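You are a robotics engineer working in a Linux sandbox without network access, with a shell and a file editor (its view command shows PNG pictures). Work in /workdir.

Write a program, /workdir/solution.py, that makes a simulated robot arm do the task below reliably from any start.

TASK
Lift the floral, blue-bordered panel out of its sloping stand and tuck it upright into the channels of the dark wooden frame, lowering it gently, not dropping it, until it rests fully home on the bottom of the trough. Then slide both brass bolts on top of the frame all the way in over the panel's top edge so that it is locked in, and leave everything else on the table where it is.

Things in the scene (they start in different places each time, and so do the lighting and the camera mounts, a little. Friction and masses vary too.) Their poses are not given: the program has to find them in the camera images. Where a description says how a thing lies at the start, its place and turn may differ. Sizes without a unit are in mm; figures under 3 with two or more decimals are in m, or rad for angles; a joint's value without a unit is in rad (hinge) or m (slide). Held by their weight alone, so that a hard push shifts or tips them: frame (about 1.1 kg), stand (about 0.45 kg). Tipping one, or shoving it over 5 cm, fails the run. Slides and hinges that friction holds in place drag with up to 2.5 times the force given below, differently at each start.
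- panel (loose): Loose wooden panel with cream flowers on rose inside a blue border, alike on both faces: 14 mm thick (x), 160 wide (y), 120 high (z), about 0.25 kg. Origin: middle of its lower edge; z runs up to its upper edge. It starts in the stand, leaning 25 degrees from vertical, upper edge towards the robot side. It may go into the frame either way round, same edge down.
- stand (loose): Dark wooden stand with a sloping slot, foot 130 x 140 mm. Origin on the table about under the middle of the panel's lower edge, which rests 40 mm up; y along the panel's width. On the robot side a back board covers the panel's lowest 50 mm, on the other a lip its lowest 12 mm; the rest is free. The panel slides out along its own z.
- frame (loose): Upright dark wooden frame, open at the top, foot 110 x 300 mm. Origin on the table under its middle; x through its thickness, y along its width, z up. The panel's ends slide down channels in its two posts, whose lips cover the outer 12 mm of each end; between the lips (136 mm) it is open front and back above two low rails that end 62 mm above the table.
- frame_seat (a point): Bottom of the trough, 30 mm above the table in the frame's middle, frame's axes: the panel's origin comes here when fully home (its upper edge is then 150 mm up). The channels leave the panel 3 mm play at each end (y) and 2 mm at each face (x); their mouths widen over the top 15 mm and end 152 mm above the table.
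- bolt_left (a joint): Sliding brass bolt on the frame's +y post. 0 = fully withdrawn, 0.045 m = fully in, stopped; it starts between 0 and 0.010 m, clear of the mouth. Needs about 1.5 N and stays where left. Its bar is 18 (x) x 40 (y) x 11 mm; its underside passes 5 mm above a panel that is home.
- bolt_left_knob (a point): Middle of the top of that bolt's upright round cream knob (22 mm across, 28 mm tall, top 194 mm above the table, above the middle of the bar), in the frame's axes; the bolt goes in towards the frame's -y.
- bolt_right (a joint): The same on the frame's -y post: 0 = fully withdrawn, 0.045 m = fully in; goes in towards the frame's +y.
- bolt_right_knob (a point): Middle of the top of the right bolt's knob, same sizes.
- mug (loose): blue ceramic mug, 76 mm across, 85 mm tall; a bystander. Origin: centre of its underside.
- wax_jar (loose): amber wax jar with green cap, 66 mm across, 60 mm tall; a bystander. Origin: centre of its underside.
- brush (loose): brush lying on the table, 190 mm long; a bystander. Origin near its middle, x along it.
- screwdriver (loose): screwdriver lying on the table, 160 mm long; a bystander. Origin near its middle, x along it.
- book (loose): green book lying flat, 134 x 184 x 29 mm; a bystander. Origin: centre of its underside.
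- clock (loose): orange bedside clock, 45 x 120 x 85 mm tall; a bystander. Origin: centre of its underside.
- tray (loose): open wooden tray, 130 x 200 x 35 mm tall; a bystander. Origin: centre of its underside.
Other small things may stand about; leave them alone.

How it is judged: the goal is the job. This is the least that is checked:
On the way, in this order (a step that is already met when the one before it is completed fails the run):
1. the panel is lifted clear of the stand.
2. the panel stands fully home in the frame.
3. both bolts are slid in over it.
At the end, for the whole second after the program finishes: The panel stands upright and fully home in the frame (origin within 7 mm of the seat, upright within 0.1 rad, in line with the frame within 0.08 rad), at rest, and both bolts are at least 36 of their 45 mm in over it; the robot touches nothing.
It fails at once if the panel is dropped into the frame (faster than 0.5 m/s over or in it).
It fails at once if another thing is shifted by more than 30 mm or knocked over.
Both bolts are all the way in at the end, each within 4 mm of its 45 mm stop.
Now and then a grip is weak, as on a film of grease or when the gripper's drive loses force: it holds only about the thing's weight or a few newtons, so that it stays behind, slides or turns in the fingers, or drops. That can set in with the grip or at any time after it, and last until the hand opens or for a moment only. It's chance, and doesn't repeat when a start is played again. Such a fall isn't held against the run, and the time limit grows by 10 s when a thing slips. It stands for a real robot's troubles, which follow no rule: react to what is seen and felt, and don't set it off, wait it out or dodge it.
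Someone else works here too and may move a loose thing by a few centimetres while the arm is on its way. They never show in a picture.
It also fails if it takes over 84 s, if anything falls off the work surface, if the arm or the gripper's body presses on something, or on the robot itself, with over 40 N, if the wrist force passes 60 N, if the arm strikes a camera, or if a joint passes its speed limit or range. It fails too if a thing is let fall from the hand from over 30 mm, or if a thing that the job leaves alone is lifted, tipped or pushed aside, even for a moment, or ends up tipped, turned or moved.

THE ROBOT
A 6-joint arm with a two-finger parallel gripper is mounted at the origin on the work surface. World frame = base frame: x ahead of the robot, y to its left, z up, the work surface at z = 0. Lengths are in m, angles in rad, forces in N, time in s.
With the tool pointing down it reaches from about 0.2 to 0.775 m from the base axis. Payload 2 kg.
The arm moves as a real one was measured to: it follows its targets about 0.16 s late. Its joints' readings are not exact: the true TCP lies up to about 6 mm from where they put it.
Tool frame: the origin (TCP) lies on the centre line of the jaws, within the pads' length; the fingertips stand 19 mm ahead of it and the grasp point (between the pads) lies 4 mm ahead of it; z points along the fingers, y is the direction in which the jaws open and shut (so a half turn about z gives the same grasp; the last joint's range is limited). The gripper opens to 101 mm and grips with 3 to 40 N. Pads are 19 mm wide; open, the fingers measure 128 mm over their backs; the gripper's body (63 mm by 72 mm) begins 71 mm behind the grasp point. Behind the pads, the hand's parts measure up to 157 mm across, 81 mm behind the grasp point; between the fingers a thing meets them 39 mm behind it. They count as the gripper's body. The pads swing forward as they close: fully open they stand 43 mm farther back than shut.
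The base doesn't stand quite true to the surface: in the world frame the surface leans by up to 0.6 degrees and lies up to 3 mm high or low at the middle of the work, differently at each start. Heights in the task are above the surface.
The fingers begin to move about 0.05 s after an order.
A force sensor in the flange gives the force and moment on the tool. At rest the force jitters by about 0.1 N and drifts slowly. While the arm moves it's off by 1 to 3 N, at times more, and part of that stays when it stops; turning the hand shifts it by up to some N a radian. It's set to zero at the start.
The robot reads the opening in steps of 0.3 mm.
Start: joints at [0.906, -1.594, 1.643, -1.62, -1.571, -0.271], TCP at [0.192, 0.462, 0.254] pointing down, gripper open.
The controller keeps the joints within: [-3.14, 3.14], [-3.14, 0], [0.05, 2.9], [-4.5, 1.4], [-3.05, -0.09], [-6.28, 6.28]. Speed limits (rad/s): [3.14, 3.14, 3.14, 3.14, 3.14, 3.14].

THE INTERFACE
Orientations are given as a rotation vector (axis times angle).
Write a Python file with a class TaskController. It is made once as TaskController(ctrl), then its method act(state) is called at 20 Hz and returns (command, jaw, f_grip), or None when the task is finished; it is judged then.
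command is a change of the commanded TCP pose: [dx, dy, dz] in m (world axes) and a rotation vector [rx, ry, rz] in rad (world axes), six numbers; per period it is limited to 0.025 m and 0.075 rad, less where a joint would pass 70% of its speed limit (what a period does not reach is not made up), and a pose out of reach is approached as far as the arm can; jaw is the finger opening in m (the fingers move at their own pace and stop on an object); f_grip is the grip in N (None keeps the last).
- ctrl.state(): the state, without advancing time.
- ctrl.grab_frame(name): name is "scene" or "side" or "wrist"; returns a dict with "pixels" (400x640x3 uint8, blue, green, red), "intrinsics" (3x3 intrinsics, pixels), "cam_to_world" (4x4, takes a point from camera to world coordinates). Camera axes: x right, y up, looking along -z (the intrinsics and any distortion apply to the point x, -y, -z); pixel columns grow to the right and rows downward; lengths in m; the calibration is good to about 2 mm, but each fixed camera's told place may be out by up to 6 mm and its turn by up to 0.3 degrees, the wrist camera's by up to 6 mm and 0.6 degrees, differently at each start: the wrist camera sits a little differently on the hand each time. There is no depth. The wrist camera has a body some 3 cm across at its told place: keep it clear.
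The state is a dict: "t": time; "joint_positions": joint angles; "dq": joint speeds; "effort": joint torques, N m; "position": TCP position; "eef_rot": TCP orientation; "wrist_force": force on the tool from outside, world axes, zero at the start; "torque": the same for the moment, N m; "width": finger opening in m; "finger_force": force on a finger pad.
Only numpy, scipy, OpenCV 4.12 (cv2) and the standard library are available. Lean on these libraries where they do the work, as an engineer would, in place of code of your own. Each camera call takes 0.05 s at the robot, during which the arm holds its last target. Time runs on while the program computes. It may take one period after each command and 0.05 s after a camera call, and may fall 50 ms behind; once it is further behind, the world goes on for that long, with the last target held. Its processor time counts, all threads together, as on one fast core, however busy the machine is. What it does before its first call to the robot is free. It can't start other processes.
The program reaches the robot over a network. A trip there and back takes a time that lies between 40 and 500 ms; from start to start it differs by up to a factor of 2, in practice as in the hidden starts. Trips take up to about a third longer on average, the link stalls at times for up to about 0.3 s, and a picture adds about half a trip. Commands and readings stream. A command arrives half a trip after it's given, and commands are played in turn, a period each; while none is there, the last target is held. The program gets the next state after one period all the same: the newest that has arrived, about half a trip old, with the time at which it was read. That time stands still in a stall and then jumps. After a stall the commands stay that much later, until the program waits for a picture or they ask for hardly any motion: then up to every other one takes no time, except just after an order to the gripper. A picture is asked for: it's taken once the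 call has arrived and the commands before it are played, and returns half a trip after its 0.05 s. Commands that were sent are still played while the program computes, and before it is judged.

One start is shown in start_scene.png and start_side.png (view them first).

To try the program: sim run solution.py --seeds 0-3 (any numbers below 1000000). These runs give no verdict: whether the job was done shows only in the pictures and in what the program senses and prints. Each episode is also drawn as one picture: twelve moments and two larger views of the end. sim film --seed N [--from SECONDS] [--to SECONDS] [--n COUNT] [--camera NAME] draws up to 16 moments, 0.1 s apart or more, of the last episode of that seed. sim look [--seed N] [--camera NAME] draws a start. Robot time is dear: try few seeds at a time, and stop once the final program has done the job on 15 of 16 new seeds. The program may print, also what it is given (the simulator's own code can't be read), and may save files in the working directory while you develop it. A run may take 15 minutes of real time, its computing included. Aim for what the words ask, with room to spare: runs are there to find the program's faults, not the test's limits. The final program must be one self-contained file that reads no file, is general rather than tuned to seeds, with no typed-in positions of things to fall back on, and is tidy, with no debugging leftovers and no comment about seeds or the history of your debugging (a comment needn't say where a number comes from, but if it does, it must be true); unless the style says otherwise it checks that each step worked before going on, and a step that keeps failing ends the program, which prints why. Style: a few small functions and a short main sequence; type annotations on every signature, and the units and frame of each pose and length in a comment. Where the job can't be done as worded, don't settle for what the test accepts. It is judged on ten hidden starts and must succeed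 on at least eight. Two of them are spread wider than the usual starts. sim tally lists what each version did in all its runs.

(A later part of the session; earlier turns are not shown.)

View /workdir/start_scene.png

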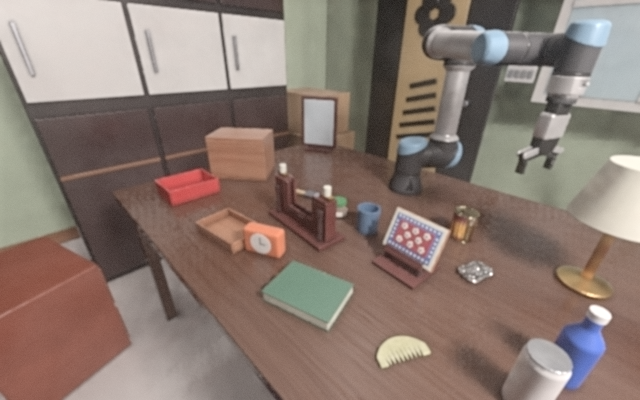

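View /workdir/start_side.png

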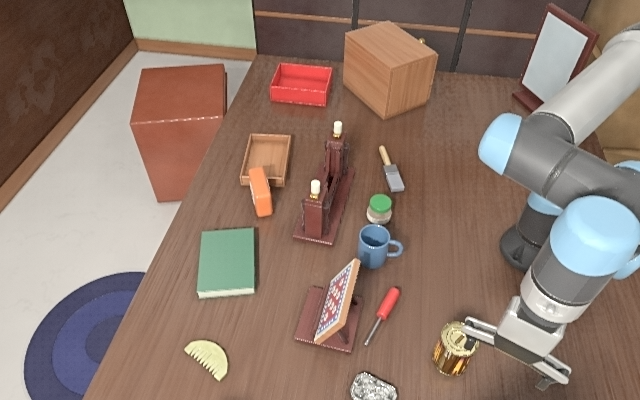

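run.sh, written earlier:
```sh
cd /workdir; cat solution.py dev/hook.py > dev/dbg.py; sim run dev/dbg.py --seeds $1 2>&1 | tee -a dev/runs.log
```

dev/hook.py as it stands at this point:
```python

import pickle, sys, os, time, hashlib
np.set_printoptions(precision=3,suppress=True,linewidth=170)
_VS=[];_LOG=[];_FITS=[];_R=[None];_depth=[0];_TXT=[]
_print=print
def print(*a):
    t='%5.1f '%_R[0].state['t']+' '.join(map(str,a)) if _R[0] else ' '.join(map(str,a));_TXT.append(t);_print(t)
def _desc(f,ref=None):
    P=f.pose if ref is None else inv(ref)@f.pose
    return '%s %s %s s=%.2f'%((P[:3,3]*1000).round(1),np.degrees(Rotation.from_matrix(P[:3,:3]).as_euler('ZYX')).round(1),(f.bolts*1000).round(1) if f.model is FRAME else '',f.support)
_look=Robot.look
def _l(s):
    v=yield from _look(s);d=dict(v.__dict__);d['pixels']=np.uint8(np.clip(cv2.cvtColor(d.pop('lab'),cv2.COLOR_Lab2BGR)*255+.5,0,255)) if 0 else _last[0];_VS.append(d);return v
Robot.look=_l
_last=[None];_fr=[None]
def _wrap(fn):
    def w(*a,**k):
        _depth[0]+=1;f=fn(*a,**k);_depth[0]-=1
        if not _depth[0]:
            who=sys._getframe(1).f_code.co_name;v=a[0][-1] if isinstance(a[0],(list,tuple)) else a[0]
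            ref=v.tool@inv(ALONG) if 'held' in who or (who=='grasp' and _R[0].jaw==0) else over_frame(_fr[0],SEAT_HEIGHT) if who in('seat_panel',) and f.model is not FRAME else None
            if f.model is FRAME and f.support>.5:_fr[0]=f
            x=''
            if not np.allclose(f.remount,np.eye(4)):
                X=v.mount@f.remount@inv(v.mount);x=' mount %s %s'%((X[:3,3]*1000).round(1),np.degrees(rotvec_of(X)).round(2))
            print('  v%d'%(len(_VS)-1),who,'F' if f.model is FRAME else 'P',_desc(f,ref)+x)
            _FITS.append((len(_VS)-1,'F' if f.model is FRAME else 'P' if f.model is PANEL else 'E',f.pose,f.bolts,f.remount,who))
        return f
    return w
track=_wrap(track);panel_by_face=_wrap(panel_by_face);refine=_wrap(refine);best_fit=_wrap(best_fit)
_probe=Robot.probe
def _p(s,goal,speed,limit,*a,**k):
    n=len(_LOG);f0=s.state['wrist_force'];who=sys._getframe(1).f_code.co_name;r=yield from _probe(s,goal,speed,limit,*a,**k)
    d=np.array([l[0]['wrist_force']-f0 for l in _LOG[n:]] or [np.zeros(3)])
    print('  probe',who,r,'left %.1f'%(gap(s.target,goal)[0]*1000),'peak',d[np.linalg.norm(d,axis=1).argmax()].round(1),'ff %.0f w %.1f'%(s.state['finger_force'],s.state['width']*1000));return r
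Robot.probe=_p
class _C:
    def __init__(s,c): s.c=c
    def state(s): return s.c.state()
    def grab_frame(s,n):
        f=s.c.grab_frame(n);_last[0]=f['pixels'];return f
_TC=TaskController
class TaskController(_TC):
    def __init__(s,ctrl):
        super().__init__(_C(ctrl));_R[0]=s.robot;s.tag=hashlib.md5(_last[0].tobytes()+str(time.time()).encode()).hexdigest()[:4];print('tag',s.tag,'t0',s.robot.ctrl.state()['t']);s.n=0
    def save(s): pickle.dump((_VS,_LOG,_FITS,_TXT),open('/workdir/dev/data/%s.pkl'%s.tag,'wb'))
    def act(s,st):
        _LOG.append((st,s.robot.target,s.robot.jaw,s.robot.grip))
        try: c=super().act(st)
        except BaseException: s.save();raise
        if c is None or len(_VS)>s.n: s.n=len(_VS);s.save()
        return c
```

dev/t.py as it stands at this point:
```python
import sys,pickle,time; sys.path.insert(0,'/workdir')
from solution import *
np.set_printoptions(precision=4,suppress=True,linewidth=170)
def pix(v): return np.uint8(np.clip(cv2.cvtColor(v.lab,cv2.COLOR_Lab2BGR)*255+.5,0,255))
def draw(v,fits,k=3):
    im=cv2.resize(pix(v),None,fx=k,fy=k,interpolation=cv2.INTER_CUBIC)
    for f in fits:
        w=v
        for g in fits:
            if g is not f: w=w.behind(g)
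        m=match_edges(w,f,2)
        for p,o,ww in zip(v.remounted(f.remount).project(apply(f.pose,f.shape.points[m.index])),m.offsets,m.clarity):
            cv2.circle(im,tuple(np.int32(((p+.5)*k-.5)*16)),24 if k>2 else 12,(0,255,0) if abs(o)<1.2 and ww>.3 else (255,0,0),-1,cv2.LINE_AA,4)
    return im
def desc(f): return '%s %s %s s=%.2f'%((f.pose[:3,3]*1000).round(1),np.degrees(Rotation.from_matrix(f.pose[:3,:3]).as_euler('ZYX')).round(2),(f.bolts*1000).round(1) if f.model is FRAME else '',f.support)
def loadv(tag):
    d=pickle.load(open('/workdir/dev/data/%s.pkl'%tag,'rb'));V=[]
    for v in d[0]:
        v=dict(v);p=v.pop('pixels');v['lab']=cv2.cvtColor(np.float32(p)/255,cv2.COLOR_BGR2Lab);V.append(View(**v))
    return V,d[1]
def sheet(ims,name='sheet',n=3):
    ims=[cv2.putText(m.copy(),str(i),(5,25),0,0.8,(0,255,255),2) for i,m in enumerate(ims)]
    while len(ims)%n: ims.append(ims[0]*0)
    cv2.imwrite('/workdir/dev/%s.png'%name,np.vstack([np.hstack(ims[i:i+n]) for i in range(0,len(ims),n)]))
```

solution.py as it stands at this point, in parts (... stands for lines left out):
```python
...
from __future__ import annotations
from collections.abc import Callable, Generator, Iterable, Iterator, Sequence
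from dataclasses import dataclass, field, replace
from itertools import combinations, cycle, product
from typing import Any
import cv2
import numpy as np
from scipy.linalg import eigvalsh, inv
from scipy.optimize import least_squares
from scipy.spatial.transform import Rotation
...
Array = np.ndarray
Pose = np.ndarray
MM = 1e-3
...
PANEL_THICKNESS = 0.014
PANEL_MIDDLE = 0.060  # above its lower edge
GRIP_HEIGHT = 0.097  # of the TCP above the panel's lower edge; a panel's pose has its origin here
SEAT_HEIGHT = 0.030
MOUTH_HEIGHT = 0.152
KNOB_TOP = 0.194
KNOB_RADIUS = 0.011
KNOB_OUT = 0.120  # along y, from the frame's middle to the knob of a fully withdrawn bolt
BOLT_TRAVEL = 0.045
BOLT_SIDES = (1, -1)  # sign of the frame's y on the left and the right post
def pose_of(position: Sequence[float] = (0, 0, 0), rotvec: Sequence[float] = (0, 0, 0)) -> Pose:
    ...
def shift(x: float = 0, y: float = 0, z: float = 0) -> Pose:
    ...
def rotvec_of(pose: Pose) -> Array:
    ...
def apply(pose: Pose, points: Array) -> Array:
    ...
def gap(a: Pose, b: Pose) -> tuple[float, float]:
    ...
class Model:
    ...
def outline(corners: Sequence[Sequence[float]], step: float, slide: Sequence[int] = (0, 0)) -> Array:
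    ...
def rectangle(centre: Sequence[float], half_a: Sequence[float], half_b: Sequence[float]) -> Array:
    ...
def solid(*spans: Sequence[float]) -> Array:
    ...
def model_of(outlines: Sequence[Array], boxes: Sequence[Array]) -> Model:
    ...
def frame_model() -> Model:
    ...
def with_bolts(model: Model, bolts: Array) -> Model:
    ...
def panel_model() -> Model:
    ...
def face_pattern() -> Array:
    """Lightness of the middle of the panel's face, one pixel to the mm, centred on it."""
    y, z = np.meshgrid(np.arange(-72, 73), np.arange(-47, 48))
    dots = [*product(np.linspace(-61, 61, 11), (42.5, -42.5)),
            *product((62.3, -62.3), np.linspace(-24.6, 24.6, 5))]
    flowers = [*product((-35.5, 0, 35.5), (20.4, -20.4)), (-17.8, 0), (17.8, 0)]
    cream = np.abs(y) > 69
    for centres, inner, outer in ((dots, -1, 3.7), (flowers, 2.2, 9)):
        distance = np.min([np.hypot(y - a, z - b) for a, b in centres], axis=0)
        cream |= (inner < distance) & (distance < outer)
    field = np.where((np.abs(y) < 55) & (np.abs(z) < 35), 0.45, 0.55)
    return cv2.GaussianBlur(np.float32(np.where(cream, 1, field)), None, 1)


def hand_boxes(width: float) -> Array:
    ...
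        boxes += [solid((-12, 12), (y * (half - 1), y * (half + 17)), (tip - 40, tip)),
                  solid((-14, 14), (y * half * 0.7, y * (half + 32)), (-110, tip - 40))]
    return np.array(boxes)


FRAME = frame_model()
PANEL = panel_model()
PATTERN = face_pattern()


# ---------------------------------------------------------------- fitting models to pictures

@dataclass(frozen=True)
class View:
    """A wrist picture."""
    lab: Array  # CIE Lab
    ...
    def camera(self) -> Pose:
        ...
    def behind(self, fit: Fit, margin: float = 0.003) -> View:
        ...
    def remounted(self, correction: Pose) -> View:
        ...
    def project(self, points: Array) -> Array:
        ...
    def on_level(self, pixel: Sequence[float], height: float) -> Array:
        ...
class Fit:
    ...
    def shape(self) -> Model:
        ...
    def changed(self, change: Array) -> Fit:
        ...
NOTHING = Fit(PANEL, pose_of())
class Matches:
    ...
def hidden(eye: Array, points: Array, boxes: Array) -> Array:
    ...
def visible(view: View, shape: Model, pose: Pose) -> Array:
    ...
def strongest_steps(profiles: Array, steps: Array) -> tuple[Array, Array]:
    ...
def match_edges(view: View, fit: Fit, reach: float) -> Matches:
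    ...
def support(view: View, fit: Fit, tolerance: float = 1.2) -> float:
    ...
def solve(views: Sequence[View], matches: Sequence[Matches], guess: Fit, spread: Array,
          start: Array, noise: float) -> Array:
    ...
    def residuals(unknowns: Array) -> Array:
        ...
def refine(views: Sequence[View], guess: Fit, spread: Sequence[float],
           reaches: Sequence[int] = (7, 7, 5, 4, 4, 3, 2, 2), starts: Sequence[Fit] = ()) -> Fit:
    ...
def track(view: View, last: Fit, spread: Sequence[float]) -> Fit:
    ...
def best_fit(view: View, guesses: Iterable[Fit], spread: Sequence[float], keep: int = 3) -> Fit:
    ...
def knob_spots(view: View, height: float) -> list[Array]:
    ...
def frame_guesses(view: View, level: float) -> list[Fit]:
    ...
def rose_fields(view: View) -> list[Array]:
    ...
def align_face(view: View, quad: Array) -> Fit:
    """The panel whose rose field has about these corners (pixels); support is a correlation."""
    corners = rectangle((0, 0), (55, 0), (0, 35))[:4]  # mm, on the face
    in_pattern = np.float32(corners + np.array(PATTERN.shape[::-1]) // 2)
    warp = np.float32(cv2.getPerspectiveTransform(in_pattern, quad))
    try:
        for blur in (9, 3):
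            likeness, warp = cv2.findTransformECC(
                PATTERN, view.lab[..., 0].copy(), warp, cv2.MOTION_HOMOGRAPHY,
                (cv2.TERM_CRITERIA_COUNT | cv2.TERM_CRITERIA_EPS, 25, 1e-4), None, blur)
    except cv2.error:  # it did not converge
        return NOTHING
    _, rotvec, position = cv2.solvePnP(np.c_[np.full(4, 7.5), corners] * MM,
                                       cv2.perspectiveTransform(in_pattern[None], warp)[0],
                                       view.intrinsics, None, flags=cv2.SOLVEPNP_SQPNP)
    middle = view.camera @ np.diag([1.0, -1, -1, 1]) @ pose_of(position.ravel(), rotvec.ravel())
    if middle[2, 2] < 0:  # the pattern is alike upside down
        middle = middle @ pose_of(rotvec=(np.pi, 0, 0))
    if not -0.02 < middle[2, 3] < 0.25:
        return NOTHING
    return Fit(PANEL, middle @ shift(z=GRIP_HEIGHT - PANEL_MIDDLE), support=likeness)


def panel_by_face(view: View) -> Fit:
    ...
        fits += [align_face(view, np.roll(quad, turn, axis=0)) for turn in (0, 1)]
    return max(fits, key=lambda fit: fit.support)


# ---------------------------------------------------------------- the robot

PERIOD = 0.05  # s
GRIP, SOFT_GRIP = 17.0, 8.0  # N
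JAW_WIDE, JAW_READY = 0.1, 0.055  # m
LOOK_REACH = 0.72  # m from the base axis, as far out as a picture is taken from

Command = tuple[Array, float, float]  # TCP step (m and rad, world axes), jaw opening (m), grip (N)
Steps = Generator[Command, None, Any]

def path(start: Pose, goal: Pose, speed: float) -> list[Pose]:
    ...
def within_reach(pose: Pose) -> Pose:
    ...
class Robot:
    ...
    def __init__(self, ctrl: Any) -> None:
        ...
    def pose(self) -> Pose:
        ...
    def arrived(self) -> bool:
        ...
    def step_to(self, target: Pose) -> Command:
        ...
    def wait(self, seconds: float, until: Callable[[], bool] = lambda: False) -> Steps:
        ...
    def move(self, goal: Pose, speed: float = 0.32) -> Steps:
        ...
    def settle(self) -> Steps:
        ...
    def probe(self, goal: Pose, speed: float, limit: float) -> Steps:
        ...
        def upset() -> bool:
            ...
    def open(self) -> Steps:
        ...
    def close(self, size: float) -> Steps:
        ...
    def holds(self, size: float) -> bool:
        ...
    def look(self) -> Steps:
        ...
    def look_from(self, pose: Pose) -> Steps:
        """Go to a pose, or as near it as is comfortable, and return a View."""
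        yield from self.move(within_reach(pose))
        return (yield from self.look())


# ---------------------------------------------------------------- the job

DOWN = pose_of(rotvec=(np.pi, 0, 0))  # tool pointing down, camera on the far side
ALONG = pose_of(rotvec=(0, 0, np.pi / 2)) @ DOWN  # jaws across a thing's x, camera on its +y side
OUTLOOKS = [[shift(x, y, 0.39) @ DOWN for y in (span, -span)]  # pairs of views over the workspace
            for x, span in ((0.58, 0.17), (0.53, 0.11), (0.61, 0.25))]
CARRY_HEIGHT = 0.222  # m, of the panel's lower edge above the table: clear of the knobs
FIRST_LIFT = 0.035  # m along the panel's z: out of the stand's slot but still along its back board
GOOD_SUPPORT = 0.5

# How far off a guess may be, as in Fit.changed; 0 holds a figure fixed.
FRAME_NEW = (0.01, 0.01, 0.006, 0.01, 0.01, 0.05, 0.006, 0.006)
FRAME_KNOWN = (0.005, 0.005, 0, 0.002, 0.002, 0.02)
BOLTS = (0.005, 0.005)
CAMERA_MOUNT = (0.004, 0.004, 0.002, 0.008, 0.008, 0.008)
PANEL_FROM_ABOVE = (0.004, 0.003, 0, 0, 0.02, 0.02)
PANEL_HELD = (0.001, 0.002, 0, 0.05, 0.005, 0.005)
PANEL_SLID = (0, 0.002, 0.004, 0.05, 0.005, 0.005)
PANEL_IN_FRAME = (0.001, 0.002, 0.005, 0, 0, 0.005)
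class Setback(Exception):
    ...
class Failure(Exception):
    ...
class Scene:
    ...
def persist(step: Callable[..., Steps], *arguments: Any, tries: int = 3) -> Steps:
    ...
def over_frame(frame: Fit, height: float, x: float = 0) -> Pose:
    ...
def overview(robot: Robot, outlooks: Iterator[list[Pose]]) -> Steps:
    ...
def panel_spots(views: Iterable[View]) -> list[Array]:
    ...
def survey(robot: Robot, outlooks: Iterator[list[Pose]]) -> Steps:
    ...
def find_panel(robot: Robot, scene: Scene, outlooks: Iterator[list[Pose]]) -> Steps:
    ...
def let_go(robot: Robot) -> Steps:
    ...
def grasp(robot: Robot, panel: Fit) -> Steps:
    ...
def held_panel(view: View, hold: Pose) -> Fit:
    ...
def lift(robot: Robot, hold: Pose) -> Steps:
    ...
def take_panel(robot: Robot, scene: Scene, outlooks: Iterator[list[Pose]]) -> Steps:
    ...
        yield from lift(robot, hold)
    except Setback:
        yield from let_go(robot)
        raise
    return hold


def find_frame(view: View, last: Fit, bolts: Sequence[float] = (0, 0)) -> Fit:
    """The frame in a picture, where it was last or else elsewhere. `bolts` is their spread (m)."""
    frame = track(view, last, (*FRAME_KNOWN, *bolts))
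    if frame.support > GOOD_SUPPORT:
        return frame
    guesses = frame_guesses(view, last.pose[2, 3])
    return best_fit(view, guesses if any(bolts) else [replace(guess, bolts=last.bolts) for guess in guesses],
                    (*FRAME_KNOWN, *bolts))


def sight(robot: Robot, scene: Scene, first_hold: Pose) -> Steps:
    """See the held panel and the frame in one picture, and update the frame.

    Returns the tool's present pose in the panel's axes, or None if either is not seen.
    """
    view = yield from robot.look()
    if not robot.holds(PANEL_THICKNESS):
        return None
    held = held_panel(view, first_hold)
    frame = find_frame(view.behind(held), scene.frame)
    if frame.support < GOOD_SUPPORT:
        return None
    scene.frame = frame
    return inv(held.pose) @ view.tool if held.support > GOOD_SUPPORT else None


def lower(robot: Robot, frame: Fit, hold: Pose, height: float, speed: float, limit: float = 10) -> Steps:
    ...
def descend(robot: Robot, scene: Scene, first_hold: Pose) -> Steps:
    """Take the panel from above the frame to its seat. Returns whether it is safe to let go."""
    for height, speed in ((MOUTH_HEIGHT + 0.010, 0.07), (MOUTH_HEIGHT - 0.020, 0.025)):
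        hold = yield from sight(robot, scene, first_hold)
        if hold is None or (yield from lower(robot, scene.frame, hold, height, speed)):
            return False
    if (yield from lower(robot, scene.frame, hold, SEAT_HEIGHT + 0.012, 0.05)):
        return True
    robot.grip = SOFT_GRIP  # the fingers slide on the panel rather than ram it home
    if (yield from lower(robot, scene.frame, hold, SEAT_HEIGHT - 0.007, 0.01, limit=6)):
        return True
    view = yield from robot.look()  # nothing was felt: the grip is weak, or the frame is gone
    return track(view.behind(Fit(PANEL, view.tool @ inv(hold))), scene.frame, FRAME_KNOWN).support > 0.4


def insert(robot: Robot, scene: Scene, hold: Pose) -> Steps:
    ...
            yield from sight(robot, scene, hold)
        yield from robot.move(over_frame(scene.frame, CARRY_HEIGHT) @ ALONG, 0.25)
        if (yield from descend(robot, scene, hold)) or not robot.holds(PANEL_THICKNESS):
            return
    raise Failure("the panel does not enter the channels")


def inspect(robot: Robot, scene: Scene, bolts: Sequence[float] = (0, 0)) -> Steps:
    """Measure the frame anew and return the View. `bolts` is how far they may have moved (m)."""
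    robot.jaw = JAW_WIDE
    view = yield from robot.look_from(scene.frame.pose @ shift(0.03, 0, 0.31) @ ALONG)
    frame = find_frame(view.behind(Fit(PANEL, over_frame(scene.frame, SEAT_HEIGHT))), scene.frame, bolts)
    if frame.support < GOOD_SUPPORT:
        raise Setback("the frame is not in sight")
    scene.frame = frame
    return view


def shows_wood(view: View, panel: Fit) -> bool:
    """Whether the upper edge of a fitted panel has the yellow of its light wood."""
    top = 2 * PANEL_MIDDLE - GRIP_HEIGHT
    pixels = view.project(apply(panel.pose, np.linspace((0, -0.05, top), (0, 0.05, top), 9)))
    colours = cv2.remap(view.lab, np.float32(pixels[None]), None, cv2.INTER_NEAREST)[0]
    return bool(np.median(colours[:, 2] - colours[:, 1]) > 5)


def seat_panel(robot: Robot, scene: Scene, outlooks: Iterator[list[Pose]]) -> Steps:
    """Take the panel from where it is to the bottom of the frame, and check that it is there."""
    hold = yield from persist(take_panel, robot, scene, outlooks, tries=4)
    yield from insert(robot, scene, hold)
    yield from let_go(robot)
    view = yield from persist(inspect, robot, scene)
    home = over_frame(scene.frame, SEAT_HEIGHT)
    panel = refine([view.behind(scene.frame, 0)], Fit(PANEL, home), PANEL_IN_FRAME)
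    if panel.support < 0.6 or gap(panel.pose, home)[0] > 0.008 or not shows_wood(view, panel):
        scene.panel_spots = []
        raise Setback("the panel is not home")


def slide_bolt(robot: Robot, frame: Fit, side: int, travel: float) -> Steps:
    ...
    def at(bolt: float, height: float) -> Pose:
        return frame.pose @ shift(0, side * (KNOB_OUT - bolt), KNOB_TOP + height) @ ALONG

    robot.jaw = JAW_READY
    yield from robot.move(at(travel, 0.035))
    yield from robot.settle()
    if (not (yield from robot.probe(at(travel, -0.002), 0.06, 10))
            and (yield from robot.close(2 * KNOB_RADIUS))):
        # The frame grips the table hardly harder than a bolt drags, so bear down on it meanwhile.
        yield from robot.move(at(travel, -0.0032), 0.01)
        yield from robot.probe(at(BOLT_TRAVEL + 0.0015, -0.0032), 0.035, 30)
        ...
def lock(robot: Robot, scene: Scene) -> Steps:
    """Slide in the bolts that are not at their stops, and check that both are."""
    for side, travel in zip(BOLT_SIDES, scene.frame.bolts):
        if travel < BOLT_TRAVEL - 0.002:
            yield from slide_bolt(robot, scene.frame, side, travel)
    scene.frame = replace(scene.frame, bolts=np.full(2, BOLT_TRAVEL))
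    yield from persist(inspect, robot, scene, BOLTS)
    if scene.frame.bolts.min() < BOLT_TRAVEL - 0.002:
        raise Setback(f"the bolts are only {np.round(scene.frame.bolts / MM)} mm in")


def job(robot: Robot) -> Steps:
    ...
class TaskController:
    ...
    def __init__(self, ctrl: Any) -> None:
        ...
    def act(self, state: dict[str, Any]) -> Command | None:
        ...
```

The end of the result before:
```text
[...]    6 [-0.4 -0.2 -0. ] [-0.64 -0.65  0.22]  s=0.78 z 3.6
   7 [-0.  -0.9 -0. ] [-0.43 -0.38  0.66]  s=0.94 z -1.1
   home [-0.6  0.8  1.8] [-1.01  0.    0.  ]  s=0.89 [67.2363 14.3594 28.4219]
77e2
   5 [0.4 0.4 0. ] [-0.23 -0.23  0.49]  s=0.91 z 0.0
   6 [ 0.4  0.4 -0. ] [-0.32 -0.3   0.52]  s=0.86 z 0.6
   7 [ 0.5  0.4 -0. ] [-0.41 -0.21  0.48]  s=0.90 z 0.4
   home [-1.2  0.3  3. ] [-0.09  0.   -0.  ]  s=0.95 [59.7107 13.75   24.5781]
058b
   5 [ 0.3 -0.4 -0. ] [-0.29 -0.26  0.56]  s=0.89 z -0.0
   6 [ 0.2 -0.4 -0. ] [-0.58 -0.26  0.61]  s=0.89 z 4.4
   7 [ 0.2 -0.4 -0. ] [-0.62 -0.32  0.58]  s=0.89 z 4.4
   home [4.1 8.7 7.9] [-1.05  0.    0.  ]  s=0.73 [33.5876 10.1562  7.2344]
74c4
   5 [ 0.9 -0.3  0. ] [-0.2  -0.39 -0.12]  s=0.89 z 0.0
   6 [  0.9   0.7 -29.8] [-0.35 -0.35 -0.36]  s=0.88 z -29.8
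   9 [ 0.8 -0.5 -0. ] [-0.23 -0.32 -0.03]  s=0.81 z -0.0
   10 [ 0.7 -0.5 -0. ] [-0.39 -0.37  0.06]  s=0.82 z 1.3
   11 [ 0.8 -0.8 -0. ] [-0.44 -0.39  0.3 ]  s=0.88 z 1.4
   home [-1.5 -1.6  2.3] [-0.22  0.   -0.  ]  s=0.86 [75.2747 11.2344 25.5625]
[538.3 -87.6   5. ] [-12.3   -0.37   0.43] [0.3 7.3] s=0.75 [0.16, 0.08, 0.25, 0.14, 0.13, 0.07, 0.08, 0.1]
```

```bash
cd /workdir; sed -i 's/^PANEL_FROM_ABOVE = .*/PANEL_FROM_ABOVE = (0.004, 0.003, 0, 0, 0, 0.02)/' solution.py; bash dev/run.sh 10,13,15-20 > dev/last.txt; cat > dev/brief.sh <<'E'
grep -v -e '<genexpr>' -e 'probe.*False' -e ' v2 survey F.*[0-9]$' -e 'drawn' /workdir/dev/last.txt | cut -c1-170
E
bash dev/brief.sh
```

```text
seed 10: ran (49.32 s, 2.07 s of it while the program computed)
  peaks (forces smoothed over 0.04 s; joint_speed as a share of its limit): {'wrist_N': 20.74, 'joint_speed': 0.28}
  printed:
      0.0 tag 677c t0 0.2083
      8.7   v2 survey F [546.7 273.3   0. ] [ 3.3 -0.   0.3] [7.4 5.6] s=0.89 mount [2.2 3.3 0.8] [-0.32  0.36  0.85]
     11.7   v3 find_panel P [ 487.8 -182.9  124.6] [ 22.  -24.1   0.3]  s=0.95
     13.9   v4 grasp P [ 491.  -183.   125.9] [ 22.9 -24.1  -0.1]  s=0.73
     16.6   v5 grasp P [-0.2 -0.3  0. ] [-0.6 -1.1  0.5]  s=0.93
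     17.8   v6 held_panel P [-0.2 -0.1  1.9] [-0.9 -0.9  0.4]  s=0.94
     17.8   v6 held_panel P [-0.4 -0.3  0. ] [-0.9 -1.   0.5]  s=0.95
     22.2   v7 held_panel P [-0.2 -0.   3.3] [-0.9 -0.8  0.5]  s=0.95
     22.2   v7 held_panel P [ 0.  -0.2  0. ] [-0.7 -0.8  0.5]  s=0.95
     22.2   v7 find_frame F [546.2 273.4   0. ] [3.4 0.2 0.4] [7.4 5.6] s=0.91
     24.4   v8 held_panel P [-0.2 -0.   3.5] [-1.  -0.8  0.5]  s=0.96
     24.4   v8 held_panel P [-0.  -0.3  0. ] [-0.7 -0.8  0.5]  s=0.95
     24.4   v8 find_frame F [546.2 273.3   0. ] [3.4 0.3 0.5] [7.4 5.6] s=0.93
     30.2   probe lower True left 6.9 peak [-3.5 -3.8 22.5] ff 11 w 13.8
     32.5   v9 find_frame F [545.9 273.1   0. ] [3.4 0.2 0.3] [7.4 5.6] s=0.88
     32.5   v9 seat_panel P [-1.5  0.6  2.3] [0.1 0.  0. ]  s=0.93
     47.9   v10 find_frame F [545.7 273.6   0. ] [3.5 0.2 0.3] [45.  44.5] s=0.87
     47.9 Done: the panel is home and both bolts are in.
seed 13: ran (55.28 s, 4.02 s of it while the program computed)
  peaks (forces smoothed over 0.04 s; joint_speed as a share of its limit): {'wrist_N': 19.82, 'joint_speed': 0.34}; upsets: ['frame was moved 32 mm at 22.1 s']
  printed:
      0.0 tag fcbd t0 0.1917
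      8.5   v2 survey F [551.9 177.1   5. ] [-6.1  0.   0.2] [4.3 8.2] s=0.83 mount [-1.5 -3.1 -0.7] [ 0.46 -0.06  0.71]
     11.2   v3 find_panel P [ 520.  -119.7  130.3] [-31.1 -24.2  -0.4]  s=0.93
     13.3   v4 grasp P [ 521.3 -119.8  130.8] [-30.4 -24.2  -0.7]  s=0.72
     15.9   v5 grasp P [ 0.6  0.5 -0. ] [-0.7 -0.8  0.4]  s=0.88
     17.1   v6 held_panel P [0.6 0.8 4.7] [-1.  -0.8  0.3]  s=0.88
     17.1   v6 held_panel P [ 0.5  0.5 -0. ] [-0.9 -0.8  0.4]  s=0.85
     20.8   v7 held_panel P [0.6 0.8 4.5] [-1.1 -0.8  0.3]  s=0.89
     20.8   v7 held_panel P [ 0.6  0.5 -0. ] [-0.9 -0.8  0.4]  s=0.91
     20.8   v7 find_frame F [551.7 177.4   5. ] [-6.2  0.1  0.3] [4.3 8.2] s=0.83
     23.3   v8 held_panel P [0.6 0.8 4.9] [-1.  -0.8  0.2]  s=0.87
     23.3   v8 held_panel P [ 0.5  0.5 -0. ] [-1.  -0.8  0.4]  s=0.91
     23.3   v8 find_frame F [551.  178.4   5. ] [-5.1  0.4  0.3] [4.3 8.2] s=0.09
     23.3   v8 find_frame F [563.3 204.4   5. ] [-24.4  -0.   -0. ] [4.3 8.2] s=0.20
     24.3 insert: looking for the frame again
     25.9   v9 held_panel P [0.6 0.7 3.4] [-0.9 -0.8  0.3]  s=0.85
     25.9   v9 held_panel P [ 0.4  0.5 -0. ] [-0.9 -0.9  0.4]  s=0.86
     25.9   v9 find_frame F [552.8 176.2   5. ] [-6.4  0.3  0.3] [4.3 8.2] s=0.18
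     25.9   v9 find_frame F [579.4 159.1   5. ] [-6.3 -0.  -0. ] [4.3 8.2] s=0.91
     28.4   v10 held_panel P [0.6 0.9 4.9] [-1.1 -0.8  0.3]  s=0.88
     28.4   v10 held_panel P [ 0.6  0.5 -0. ] [-0.9 -0.8  0.4]  s=0.92
     28.4   v10 find_frame F [578.7 159.6   5. ] [-6.2 -0.   0.2] [4.3 8.2] s=0.81
     30.6   v11 held_panel P [0.6 0.9 5.2] [-1.1 -0.8  0.3]  s=0.88
     30.6   v11 held_panel P [ 0.6  0.5 -0. ] [-0.9 -0.8  0.4]  s=0.91
     30.6   v11 find_frame F [579.  159.5   5. ] [-6.3 -0.1  0.2] [4.3 8.2] s=0.86
     36.6   probe lower True left 5.5 peak [-3.  -1.8 20.7] ff 11 w 13.8
     38.8   v12 find_frame F [578.4 159.5   5. ] [-6.1  0.1  0.2] [4.3 8.2] s=0.75
     38.8   v12 seat_panel P [-2.2 -0.1  1.3] [ 0.1  0.  -0. ]  s=0.74
     53.8   v13 find_frame F [577.5 159.5   5. ] [-6.1  0.5  0.1] [44.8 45.4] s=0.76
     53.8 Done: the panel is home and both bolts are in.
seed 15: ran (47.66 s, 1.89 s of it while the program computed)
  peaks (forces smoothed over 0.04 s; joint_speed as a share of its limit): {'wrist_N': 21.8, 'joint_speed': 0.34}
  printed:
      0.0 tag 498f t0 0.225
      8.2   v2 survey F [638.7 -49.5   3. ] [-11.6  -0.3   0.4] [9.3 0.2] s=0.79 mount [-1.7  5.2 -0.3] [-0.17  0.57  0.67]
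     10.4   v3 find_panel P [462.8 103.6 127.6] [-18.9 -24.8   0.1]  s=0.96
     12.6   v4 grasp P [464.7 105.1 128.2] [-18.3 -24.8  -0.2]  s=0.68
     15.2   v5 grasp P [-0.3 -0.3  0. ] [-0.8 -1.   0.6]  s=0.86
     16.6   v6 held_panel P [-0.3 -0.2  1.1] [-0.9 -0.8  0.6]  s=0.87
     16.6   v6 held_panel P [-0.4 -0.2  0. ] [-0.8 -0.9  0.6]  s=0.91
     20.1   v7 held_panel P [-0.3 -0.1  2.3] [-1.3 -0.6  0.5]  s=0.93
     20.1   v7 held_panel P [-0.2 -0.2  0. ] [-1.  -0.7  0.6]  s=0.88
     20.1   v7 find_frame F [638.6 -49.9   3. ] [-11.5  -0.3   0.3] [9.3 0.2] s=0.87
     22.3   v8 held_panel P [-0.3  0.   3.7] [-1.3 -0.7  0.5]  s=0.90
     22.3   v8 held_panel P [-0.3 -0.2  0. ] [-1.  -0.8  0.6]  s=0.86
     22.3   v8 find_frame F [639.5 -49.9   3. ] [-11.6  -0.5   0.3] [9.3 0.2] s=0.80
     28.5   probe lower True left 4.0 peak [-3.8  0.2 21.2] ff 11 w 13.8
     30.8   v9 find_frame F [638.2 -49.7   2.9] [-11.7  -0.2   0.2] [9.3 0.2] s=0.78
     30.8   v9 seat_panel P [-0.3 -0.4  0.2] [0.3 0.  0. ]  s=0.89
     46.2   v10 find_frame F [638.  -49.8   2.9] [-11.8  -0.2   0.2] [44.9 45. ] s=0.85
     46.2 Done: the panel is home and both bolts are in.
seed 16: ran (57.39 s, 3.99 s of it while the program computed)
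  peaks (forces smoothed over 0.04 s; joint_speed as a share of its limit): {'wrist_N': 22.0, 'joint_speed': 0.41}; upsets: ['frame was moved 20 mm at 22.8 s']
  printed:
      0.0 tag 31c5 t0 0.25
      8.6   v2 survey F [ 550.9 -173.4    8.2] [-11.   -0.1  -0.4] [6.6 1.8] s=0.72 mount [2.3 0.2 0.7] [0.13 0.21 0.68]
     11.3   v3 find_panel P [634.5 176.  131.3] [ -5.6 -24.9  -0.6]  s=0.95
     13.5   v4 grasp P [636.3 176.8 132.1] [ -4.9 -24.9  -0.8]  s=0.72
     16.3   v5 grasp P [-0.4  0.3  0. ] [-0.5 -1.   0.4]  s=0.93
     17.7   v6 held_panel P [-0.4  0.5  2.5] [-0.8 -0.9  0.3]  s=0.91
     17.7   v6 held_panel P [-0.4  0.2  0. ] [-0.7 -0.9  0.4]  s=0.91
     21.6   v7 held_panel P [-0.4  0.8  4.1] [-1.1 -0.8  0.2]  s=0.78
     21.6   v7 held_panel P [-0.5  0.6  0. ] [-1.  -0.9  0.2]  s=0.90
     21.6   v7 find_frame F [ 551.3 -173.4    8.2] [-10.8  -0.1  -0.4] [6.6 1.8] s=0.77
     23.9   v8 held_panel P [-0.4  0.9  4.7] [-1.1 -0.8  0.1]  s=0.89
     23.9   v8 held_panel P [-0.5  0.7  0. ] [-1.  -0.8  0.1]  s=0.86
     23.9   v8 find_frame F [ 553.7 -174.4    8.2] [-9.9 -0.  -0.4] [6.6 1.8] s=0.15
     23.9   v8 find_frame F [ 575.7 -157.     8.2] [-10.7  -0.2  -0. ] [6.6 1.8] s=0.22
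     25.0 insert: looking for the frame again
     26.6   v9 held_panel P [-0.4  0.7  3.9] [-1.  -0.8  0.3]  s=0.89
     26.6   v9 held_panel P [-0.5  0.3  0. ] [-0.9 -0.9  0.4]  s=0.84
     26.6   v9 find_frame F [ 553.8 -174.3    8.2] [-11.   -0.4  -0.5] [6.6 1.8] s=0.30
     26.6   v9 find_frame F [ 571.7 -178.3    8.2] [-11.   -0.5  -0.6] [6.6 1.8] s=0.93
     29.2   v10 held_panel P [-0.4  1.   4.2] [-1.1 -0.8  0.1]  s=0.88
     29.2   v10 held_panel P [-0.5  0.7  0. ] [-0.9 -0.9  0.1]  s=0.87
     29.2   v10 find_frame F [ 571.3 -177.7    8.2] [-10.9  -0.4  -0.6] [6.6 1.8] s=0.76
     31.5   v11 held_panel P [-0.4  0.9  4.1] [-1.1 -0.8  0.1]  s=0.89
     31.5   v11 held_panel P [-0.4  0.6  0. ] [-0.9 -0.9  0.2]  s=0.89
     31.5   v11 find_frame F [ 571.5 -177.3    8.2] [-11.1  -0.5  -0.3] [6.6 1.8] s=0.81
     37.7   probe lower True left 4.4 peak [-1.3  1.7 12.9] ff 12 w 13.8
     40.3   v12 find_frame F [ 570.2 -176.8    8.2] [-11.   -0.   -0.4] [6.6 1.8] s=0.71
     40.3   v12 seat_panel P [-1.6 -0.6  0.5] [0.1 0.  0. ]  s=0.84
     55.9   v13 find_frame F [ 569.7 -177.6    8.2] [-11.1  -0.   -0.5] [44.8 45.2] s=0.71
     55.9 Done: the panel is home and both bolts are in.
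seed 17: ran (48.74 s, 1.44 s of it while the program computed)
  peaks (forces smoothed over 0.04 s; joint_speed as a share of its limit): {'wrist_N': 19.36, 'joint_speed': 0.45}
  printed:
      0.0 tag 984b t0 0.225
      8.0   v2 survey F [ 508.5 -249.     5. ] [-3.5 -0.5  0.2] [9.9 8.6] s=0.78 mount [-4.4  0.4 -1.5] [0.38 0.07 0.52]
     11.0   v3 find_panel P [548.  233.4 135.6] [  6.5 -24.6   0.1]  s=0.92
     13.2   v4 grasp P [549.  233.8 136. ] [  6.8 -24.6  -0.1]  s=0.88
     15.9   v5 grasp P [0.2 0.1 0. ] [-0.6 -0.7  0.4]  s=0.95
     17.2   v6 held_panel P [0.2 0.4 5. ] [-1.  -0.6  0.4]  s=0.95
     17.2   v6 held_panel P [ 0.1  0.2 -0. ] [-0.8 -0.7  0.4]  s=0.95
     21.6   v7 held_panel P [ 0.2  0.1 -1.3] [-0.7 -0.7  0.5]  s=0.95
     21.6   v7 held_panel P [0.4 0.2 0. ] [-0.6 -0.7  0.5]  s=0.95
     21.6   v7 find_frame F [ 508.5 -249.1    5. ] [-3.5 -0.5  0.2] [9.9 8.6] s=0.84
     23.8   v8 held_panel P [ 0.2  0.1 -1.4] [-0.6 -0.8  0.5]  s=0.95
     23.8   v8 held_panel P [0.4 0.2 0. ] [-0.6 -0.7  0.5]  s=0.95
     23.8   v8 find_frame F [ 508.9 -249.1    5. ] [-3.3 -0.4  0.3] [9.9 8.6] s=0.91
     29.7   probe lower True left 6.2 peak [-1.4  3.1 22.7] ff 11 w 13.8
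     32.0   v9 find_frame F [ 509.  -248.8    5.1] [-3.4 -0.7  0.3] [9.9 8.6] s=0.83
     32.0   v9 seat_panel P [-1.5  0.3  2.5] [-0.1  0.   0. ]  s=0.89
     47.2   v10 find_frame F [ 508.3 -249.9    5. ] [-3.4 -0.6  0.2] [44.8 44.8] s=0.82
     47.2 Done: the panel is home and both bolts are in.
seed 18: stopped at 49.83 s: the program stopped with an error, or used up its computing time (49.83 s, 2.63 s of it while the program computed)
  peaks (forces smoothed over 0.04 s; joint_speed as a share of its limit): {'wrist_N': 3.64, 'joint_speed': 0.35}; upsets: ['frame was moved 35 mm at 44.6 s']
  printed:
    Traceback (most recent call last):
      File "/workdir/dev/dbg.py", line 938, in act
        if c is None or len(_VS)>s.n: s.n=len(_VS);s.save()
                                                   ~~~~~~^^
      File "/workdir/dev/dbg.py", line 933, in save
        def save(s): pickle.dump((_VS,_LOG,_FITS,_TXT),open('/workdir/dev/data/%s.pkl'%s.tag,'wb'))
                     ~~~~~~~~~~~^^^^^^^^^^^^^^^^^^^^^^^^^^^^^^^^^^^^^^^^^^^^^^^^^^^^^^^^^^^^^^^^^^^
    OSError: [Errno 27] File too large
      0.0 tag 70c1 t0 0.2083
      8.4   v2 survey F [501.4 108.3   7.6] [-11.4  -0.4   0.4] [9.3 9.5] s=0.82 mount [ 2.6 -0.4  0.6] [0.37 0.02 0.48]
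     11.2   v3 find_panel P [ 578.6 -154.7  133.2] [ 16.5 -24.5  -0.3]  s=0.97
     13.3   v4 grasp P [ 579.7 -154.9  133.6] [ 17.4 -24.5  -0.7]  s=0.74
     16.0   v5 grasp P [1.  0.2 0. ] [-0.6 -1.   0. ]  s=0.89
     17.3   v6 held_panel P [  1.    0.5 -30.6] [-0.7 -0.8  0.1]  s=0.88
     19.1 take_panel: the panel slipped in the fingers
     21.1   v7 find_panel P [ 577.6 -155.   132.9] [ 16.6 -24.8  -0.5]  s=0.97
     23.2   v8 grasp P [ 578.8 -155.3  133.4] [ 17.4 -24.8  -0.8]  s=0.75
     25.9   v9 grasp P [1.1 0.2 0. ] [-0.3 -0.9  0.1]  s=0.86
     27.2   v10 held_panel P [  1.1   0.5 -30.5] [-0.6 -0.9  0.1]  s=0.89
     28.9 take_panel: the panel slipped in the fingers
     30.9   v11 find_panel P [ 577.3 -155.2  132.9] [ 16.7 -24.8  -0.5]  s=0.97
     33.1   v12 grasp P [ 578.6 -155.3  133.4] [ 17.5 -24.8  -0.8]  s=0.74
     35.7   v13 grasp P [1.1 0.1 0. ] [-0.5 -0.9  0.1]  s=0.87
     37.1   v14 held_panel P [1.1 0.5 3.2] [-0.8 -0.7 -0.1]  s=0.85
     37.1   v14 held_panel P [ 1.1  0.2 -0. ] [-0.5 -0.8  0.1]  s=0.88
     40.7   v15 held_panel P [1.1 0.7 4.3] [-1.  -0.7 -0. ]  s=0.87
     40.7   v15 held_panel P [ 0.9  0.3 -0. ] [-0.8 -0.8  0.1]  s=0.88
     40.7   v15 find_frame F [501.3 108.1   7.6] [-11.5  -0.5   0.3] [9.3 9.5] s=0.89
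     42.9   v16 held_panel P [1.1 0.7 4.4] [-1.  -0.7 -0.1]  s=0.91
     42.9   v16 held_panel P [ 1.   0.3 -0. ] [-0.9 -0.8  0.1]  s=0.85
     42.9   v16 find_frame F [502.  107.9   7.6] [-11.5  -0.5   0.3] [9.3 9.5] s=0.87
     49.8   v17 descend F [498.5 108.6   7.5] [-12.1  -0.    0.3] [9.3 9.5] s=0.11
seed 19: ran (51.32 s, 2.9 s of it while the program computed)
  peaks (forces smoothed over 0.04 s; joint_speed as a share of its limit): {'wrist_N': 17.18, 'joint_speed': 0.36}
  printed:
      0.0 tag d240 t0 0.2583
      9.6   v2 survey F [568.1 217.7   2.2] [-11.1  -0.6   0.4] [5.9 7. ] s=0.84 mount [ 0.2  2.6 -0.1] [ 0.11 -0.11  0.29]
     12.7   v3 find_panel P [ 623.3 -210.7  126.9] [  5.4 -25.    0. ]  s=0.94
     14.9   v4 grasp P [ 625.7 -211.2  128.1] [  6.1 -25.   -0.3]  s=0.84
     17.7   v5 grasp P [ 0.1 -0.1  0. ] [-0.6 -0.7  0.5]  s=0.93
     19.1   v6 held_panel P [0.1 0.2 3.9] [-0.9 -0.6  0.4]  s=0.95
     19.1   v6 held_panel P [-0.1 -0.1 -0. ] [-0.8 -0.7  0.5]  s=0.93
     23.4   v7 held_panel P [ 0.1 -0.3 -0.9] [-0.5 -0.7  0.6]  s=0.90
     23.4   v7 held_panel P [ 0.2 -0.4 -0. ] [-0.6 -0.6  0.8]  s=0.90
     23.4   v7 find_frame F [567.4 217.9   2.2] [-11.   -0.2   0.4] [5.9 7. ] s=0.81
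     25.7   v8 held_panel P [ 0.1 -0.4 -0.4] [-0.7 -0.6  0.7]  s=0.94
     25.7   v8 held_panel P [ 0.1 -0.4  0. ] [-0.7 -0.6  0.7]  s=0.94
     25.7   v8 find_frame F [567.6 217.9   2.2] [-10.9  -0.2   0.5] [5.9 7. ] s=0.83
     31.8   probe lower True left 6.7 peak [-0.9  0.4  6.8] ff 12 w 13.8
     34.1   v9 find_frame F [567.6 217.7   2.2] [-11.1  -0.4   0.5] [5.9 7. ] s=0.88
     34.1   v9 seat_panel P [-1.1  0.5  2.1] [-0.1  0.   0. ]  s=0.94
     49.8   v10 find_frame F [567.6 218.2   2.2] [-11.   -0.4   0.5] [44.9 44.2] s=0.84
     49.8 Done: the panel is home and both bolts are in.
seed 20: ran (57.18 s, 3.18 s of it while the program computed)
  peaks (forces smoothed over 0.04 s; joint_speed as a share of its limit): {'wrist_N': 21.19, 'joint_speed': 0.37}; upsets: ['frame was moved 26 mm at 22.9 s']
  printed:
      0.0 tag 73aa t0 0.2833
      9.1   v2 survey F [522.9 -60.8   4.9] [12.  -0.4 -0.5] [9.1 2. ] s=0.80 mount [-1. -0.  0.] [-0.05  0.53  0.85]
     11.8   v3 find_panel P [651.8 182.8 130.8] [  5.5 -24.9  -0.6]  s=0.94
     13.8   v4 grasp P [653.6 183.2 131.6] [  6.5 -24.9  -1. ]  s=0.73
     16.7   v5 grasp P [ 0.5 -0.1  0. ] [-0.7 -0.7  0.3]  s=0.93
     18.1   v6 held_panel P [0.5 0.3 4.1] [-1.  -0.6  0.2]  s=0.93
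     18.1   v6 held_panel P [ 0.4 -0.  -0. ] [-0.9 -0.7  0.3]  s=0.94
     21.7   v7 held_panel P [0.5 0.3 4.5] [-1.1 -0.6  0.2]  s=0.94
     21.7   v7 held_panel P [ 0.6  0.  -0. ] [-0.9 -0.6  0.3]  s=0.95
     21.7   v7 find_frame F [522.9 -60.7   4.9] [12.  -0.4 -0.4] [9.1 2. ] s=0.87
     24.1   v8 held_panel P [0.5 0.3 4.9] [-1.1 -0.6  0.2]  s=0.93
     24.1   v8 held_panel P [ 0.6  0.  -0. ] [-0.9 -0.7  0.3]  s=0.95
     24.1   v8 find_frame F [519.5 -61.2   4.9] [11.7 -0.3 -0.4] [9.1 2. ] s=0.16
     24.1   v8 find_frame F [733.8 -74.2   4.9] [35.6 -0.   0.1] [9.1 2. ] s=0.14
     24.9 insert: looking for the frame again
     26.6   v9 held_panel P [0.5 0.2 3.7] [-1.  -0.6  0.2]  s=0.94
     26.6   v9 held_panel P [ 0.5  0.  -0. ] [-0.9 -0.7  0.3]  s=0.92
     26.6   v9 find_frame F [522.6 -61.1   4.9] [11.8 -0.4 -0.5] [9.1 2. ] s=0.20
     26.6   v9 find_frame F [501.8 -45.5   4.9] [12.1 -0.4 -0.5] [9.1 2. ] s=0.87
     28.7   v10 held_panel P [0.5 0.3 4.4] [-1.1 -0.6  0.2]  s=0.93
     28.7   v10 held_panel P [ 0.6  0.  -0. ] [-0.9 -0.7  0.3]  s=0.95
     28.7   v10 find_frame F [501.6 -45.4   4.9] [12.  -0.4 -0.6] [9.1 2. ] s=0.87
     31.1   v11 held_panel P [0.5 0.3 4.5] [-1.1 -0.6  0.2]  s=0.94
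     31.1   v11 held_panel P [ 0.6 -0.  -0. ] [-0.9 -0.7  0.3]  s=0.95
     31.1   v11 find_frame F [502.  -45.4   4.9] [12.  -0.4 -0.5] [9.1 2. ] s=0.87
     37.4   probe lower True left 5.3 peak [-4.2  3.8 23. ] ff 11 w 13.8
     39.8   v12 find_frame F [501.1 -45.4   4.9] [12.1 -0.2 -0.6] [9.1 2. ] s=0.76
     39.8   v12 seat_panel P [-2.   0.4  1.9] [ 0.1  0.  -0. ]  s=0.90
     55.6   v13 find_frame F [501.4 -46.4   4.9] [11.9 -0.2 -0.6] [44.9 45.1] s=0.75
     55.6 Done: the panel is home and both bolts are in.
8 run
```

```bash
cd /workdir; sim film --seed 18 --from 43.8 --to 45.6 --n 12 --camera wrist; cd dev; python3 - <<'E'
from t import *
import re
for tag,t in (('fcbd',22.1),('31c5',22.8),('73aa',22.9),('b967',9.2),('c23f',7.3),('058b',22.4)):
    d=pickle.load(open('data/%s.pkl'%tag,'rb'));p=[x[2] for x in d[2] if x[5]=='survey'][0 if tag=='c23f' else -1]
    st=min((l[0] for l in d[1]),key=lambda s:abs(s['t']-t));print(tag,(st['position']-p[:3,3])*1000,st['position'])
E
```

View /workdir/pics/part_1_18.png

```text
picture: /workdir/pics/part_1_18.png
fcbd [ -0.5705  -1.4829 287.4006] [0.5513 0.1756 0.2924]
31c5 [  0.4379   1.5069 285.6498] [ 0.5514 -0.1719  0.2938]
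73aa [ -3.2252   1.6542 291.7089] [ 0.5197 -0.0591  0.2966]
b967 [ -5.3183  -4.5175 317.752 ] [0.6154 0.138  0.3196]
c23f [  8.2457 -31.9948 321.3323] [0.6124 0.1122 0.3178]
058b [ -5.7537   0.2296 289.4215] [0.5462 0.1772 0.2941]
```

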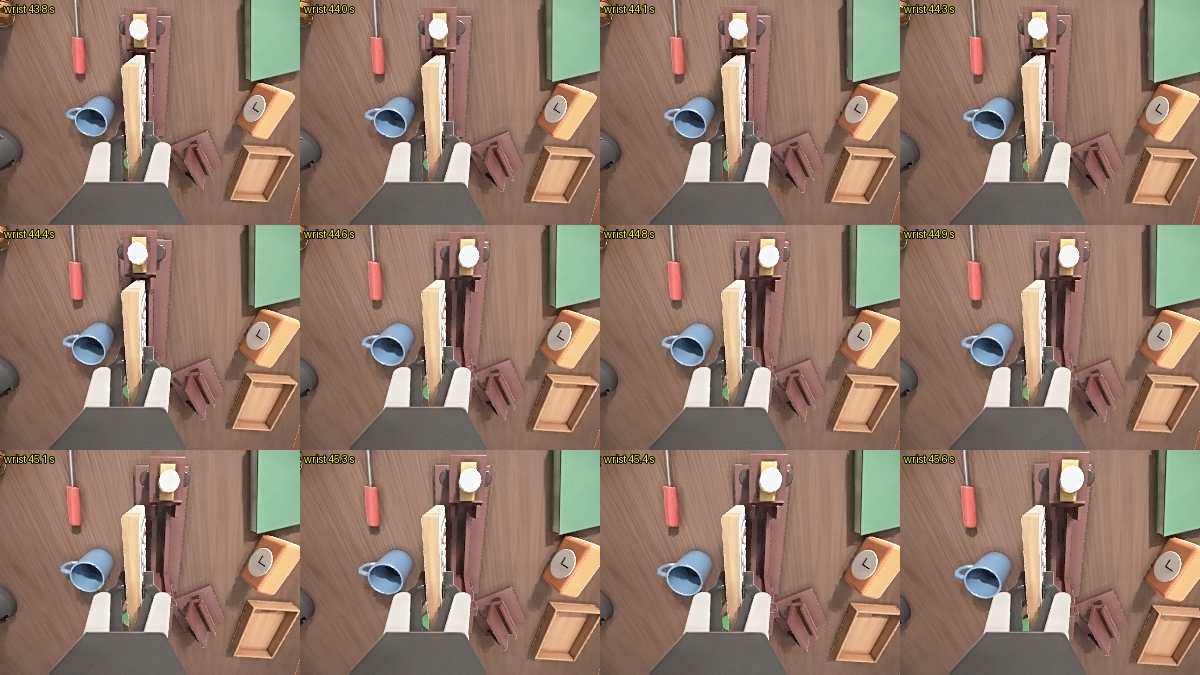

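```bash
cd /workdir; python3 - <<'E'
s=open('solution.py').read()
def rep(a,b):
    global s
    assert s.count(a)==1,a
    s=s.replace(a,b)
def between(a,b,new):
    global s
    i=s.index(a);j=s.index(b,i) if b else len(s)
    s=s[:i]+new+s[j:]
rep('''    if (yield from lower(robot, scene.frame, hold, SEAT_HEIGHT + 0.012, 0.05)):
        return True
    robot.grip = SOFT_GRIP  # the fingers slide on the panel rather than ram it home
    if (yield from lower(robot, scene.frame, hold, SEAT_HEIGHT - 0.007, 0.01, limit=6)):
        return True
    view = yield from robot.look()  # nothing was felt: the grip is weak, or the frame is gone
''','''    if not (yield from lower(robot, scene.frame, hold, SEAT_HEIGHT + 0.010, 0.055)):
        robot.grip = SOFT_GRIP  # the fingers slide on the panel rather than ram it home
        yield from lower(robot, scene.frame, hold, SEAT_HEIGHT - 0.007, 0.01, limit=5)
    view = yield from robot.look()
''')
rep("Returns whether it is safe to let go.","Returns whether the frame is round it.")
rep("GRIP, SOFT_GRIP = 17.0, 8.0","GRIP, SOFT_GRIP = 17.0, 6.0")
rep("CARRY_HEIGHT = 0.222","CARRY_HEIGHT = 0.228")
rep("np.c_[np.full(4, 7.5), corners] * MM","np.c_[np.full(4, 7.5), corners] * PATTERN_PIXEL")
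rep("PATTERN = face_pattern()\n","PATTERN = face_pattern()\nPATTERN_PIXEL = 0.995 * MM\n")
rep("panel's face, one pixel to the mm, centred on it.","panel's face, centred on it; a pixel is about a mm.")
rep("[:4]  # mm, on the face","[:4]  # pattern pixels from the face's middle")
rep("PANEL_FROM_ABOVE = (0.004, 0.003, 0, 0, 0, 0.02)","PANEL_FROM_ABOVE = (0.004, 0.003, 0, 0, 0, 0.02)")
between('def find_frame(','def sight(','''def find_frame(view: View, last: Fit) -> Fit:
    """The frame in a picture, where it was last or else elsewhere."""
    frame = track(view, last, FRAME_KNOWN)
    if frame.support > GOOD_SUPPORT:
        return frame
    return best_fit(view, frame_guesses(view, last.pose[2, 3]), FRAME_KNOWN + BOLTS)


def measure_bolts(view: View, frame: Fit) -> Fit:
    """The frame with each bolt at the place along its travel where the picture shows it."""
    for bolt in np.eye(2, dtype=bool):
        frame = max((replace(frame, bolts=np.where(bolt, travel, frame.bolts))
                     for travel in np.linspace(0, BOLT_TRAVEL, 16)),
                    key=lambda guess: support(view, guess, 2))
    return track(view, frame, FRAME_KNOWN + BOLTS)


''')
between('def inspect(','def shows_wood(','''def inspect(robot: Robot, scene: Scene) -> Steps:
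    """Measure the frame and its bolts anew, and return the View."""
    robot.jaw = JAW_WIDE
    view = yield from robot.look_from(scene.frame.pose @ shift(0.03, 0, 0.31) @ ALONG)
    past_panel = view.behind(Fit(PANEL, over_frame(scene.frame, SEAT_HEIGHT)), margin=0.001)
    frame = find_frame(past_panel, scene.frame)
    if frame.support < GOOD_SUPPORT:
        raise Setback("the frame is not in sight")
    scene.frame = measure_bolts(past_panel, frame)
    return view


''')
rep("persist(inspect, robot, scene, BOLTS)","persist(inspect, robot, scene)")
rep("-0.0032), 0.035, 30)","-0.0032), 0.045, 30)")
open('solution.py','w').write(s)
E
cd dev; python3 - <<'E'
s=open('hook.py').read()
s=s.replace("d['pixels']=np.uint8(np.clip(cv2.cvtColor(d.pop('lab'),cv2.COLOR_Lab2BGR)*255+.5,0,255)) if 0 else _last[0]","d.pop('lab');d['pixels']='/workdir/dev/data/%s_%d.npy'%(_TAG[0],len(_VS));np.save(d['pixels'],_last[0])")
s=s.replace("_last=[None];","_TAG=[0];_last=[None];").replace(";print('tag',s.tag",";_TAG[0]=s.tag;print('tag',s.tag")
s=s.replace("if c is None or len(_VS)>s.n: s.n=len(_VS);s.save()","if c is None or len(_VS)>s.n+1: s.n=len(_VS);s.save()")
open('hook.py','w').write(s)
s=open('t.py').read()
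s=s.replace("p=v.pop('pixels');","p=v.pop('pixels');p=np.load(p) if isinstance(p,str) else p;")
open('t.py','w').write(s)
E
cat > t14.py <<'E'
from t import *
for tag in '677c fcbd 498f 31c5 984b d240 73aa b967 7c46 be0c 869d 77e2 74c4'.split():
    d=pickle.load(open('/workdir/dev/data/%s.pkl'%tag,'rb'));V,L=loadv(tag);s=tag
    q0=[x for x in d[2] if x[5]=='survey'][-1][3];s+=' %s'%(q0*1000).round(1)
    for j,start in ((len(V)-2,np.full(2,.045)),(len(V)-2,np.array([q0[0],.045])),(len(V)-1,q0)):
        _,_,p,b,r,w=[x for x in d[2] if x[5]=='find_frame' and x[0]<j][-1]
        f=Fit(FRAME,p,start);v=replace(V[j],screens=((V[j].tool,hand_boxes(.1)),)).behind(Fit(PANEL,over_frame(f,SEAT_HEIGHT)),.001)
        t=time.time();g=find_frame(v,f);h=measure_bolts(v,g);s+=' | %.2f %s %.2f'%(g.support,(h.bolts*1000).round(1),h.support)
    print(s,round(time.time()-t,2))
E
OMP_NUM_THREADS=1 python3 t14.py
```

```text
677c [7.4 5.6] | 0.58 [7.3 5.1] 0.88 | 0.78 [7.3 5.1] 0.88 | 0.87 [45.2 44.4] 0.87 0.53
fcbd [4.3 8.2] | 0.56 [4.4 8. ] 0.74 | 0.68 [4.4 8. ] 0.74 | 0.50 [44.8 45.4] 0.78 0.23
498f [9.3 0.2] | 0.51 [9.3 0.2] 0.77 | 0.69 [9.3 0.2] 0.77 | 0.84 [45.1 45. ] 0.84 0.48
31c5 [6.6 1.8] | 0.71 [6.7 1.5] 0.71 | 0.61 [6.8 1.4] 0.71 | 0.73 [44.8 45.2] 0.73 0.53
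984b [9.9 8.6] | 0.61 [9.9 8.3] 0.84 | 0.77 [10.   8.2] 0.84 | 0.82 [45.  44.8] 0.82 0.52
d240 [5.9 7. ] | 0.68 [6.  6.5] 0.87 | 0.83 [6.  6.5] 0.88 | 0.82 [45.1 44.2] 0.80 0.57
73aa [9.1 2. ] | 0.76 [9.2 1.7] 0.74 | 0.65 [9.3 1.9] 0.75 | 0.76 [44.8 45.1] 0.76 0.48
b967 [5.3 7. ] | 0.63 [5.4 7.9] 0.86 | 0.77 [5.5 7.8] 0.87 | 0.51 [45.4 44.1] 0.83 0.23
7c46 [ 7.5 10.2] | 0.54 [7.8 9.8] 0.77 | 0.74 [7.8 9.8] 0.77 | 0.76 [44.9 45.3] 0.76 0.8
be0c [1.7 8.2] | 0.61 [1.8 8. ] 0.86 | 0.78 [1.8 8. ] 0.85 | 0.81 [44.9 44.7] 0.81 0.54
869d [2.5 0.4] | 0.58 [2.5 0.1] 0.86 | 0.77 [2.5 0.1] 0.86 | 0.55 [44.4 44.6] 0.87 0.26
77e2 [2.5 4. ] | 0.52 [2.6 3.8] 0.83 | 0.74 [2.6 3.8] 0.84 | 0.84 [45.  44.7] 0.85 0.6
74c4 [7.1 3.2] | 0.76 [7.4 3.2] 0.75 | 0.64 [7.4 3.3] 0.75 | 0.77 [45.1 44.4] 0.76 0.67
```

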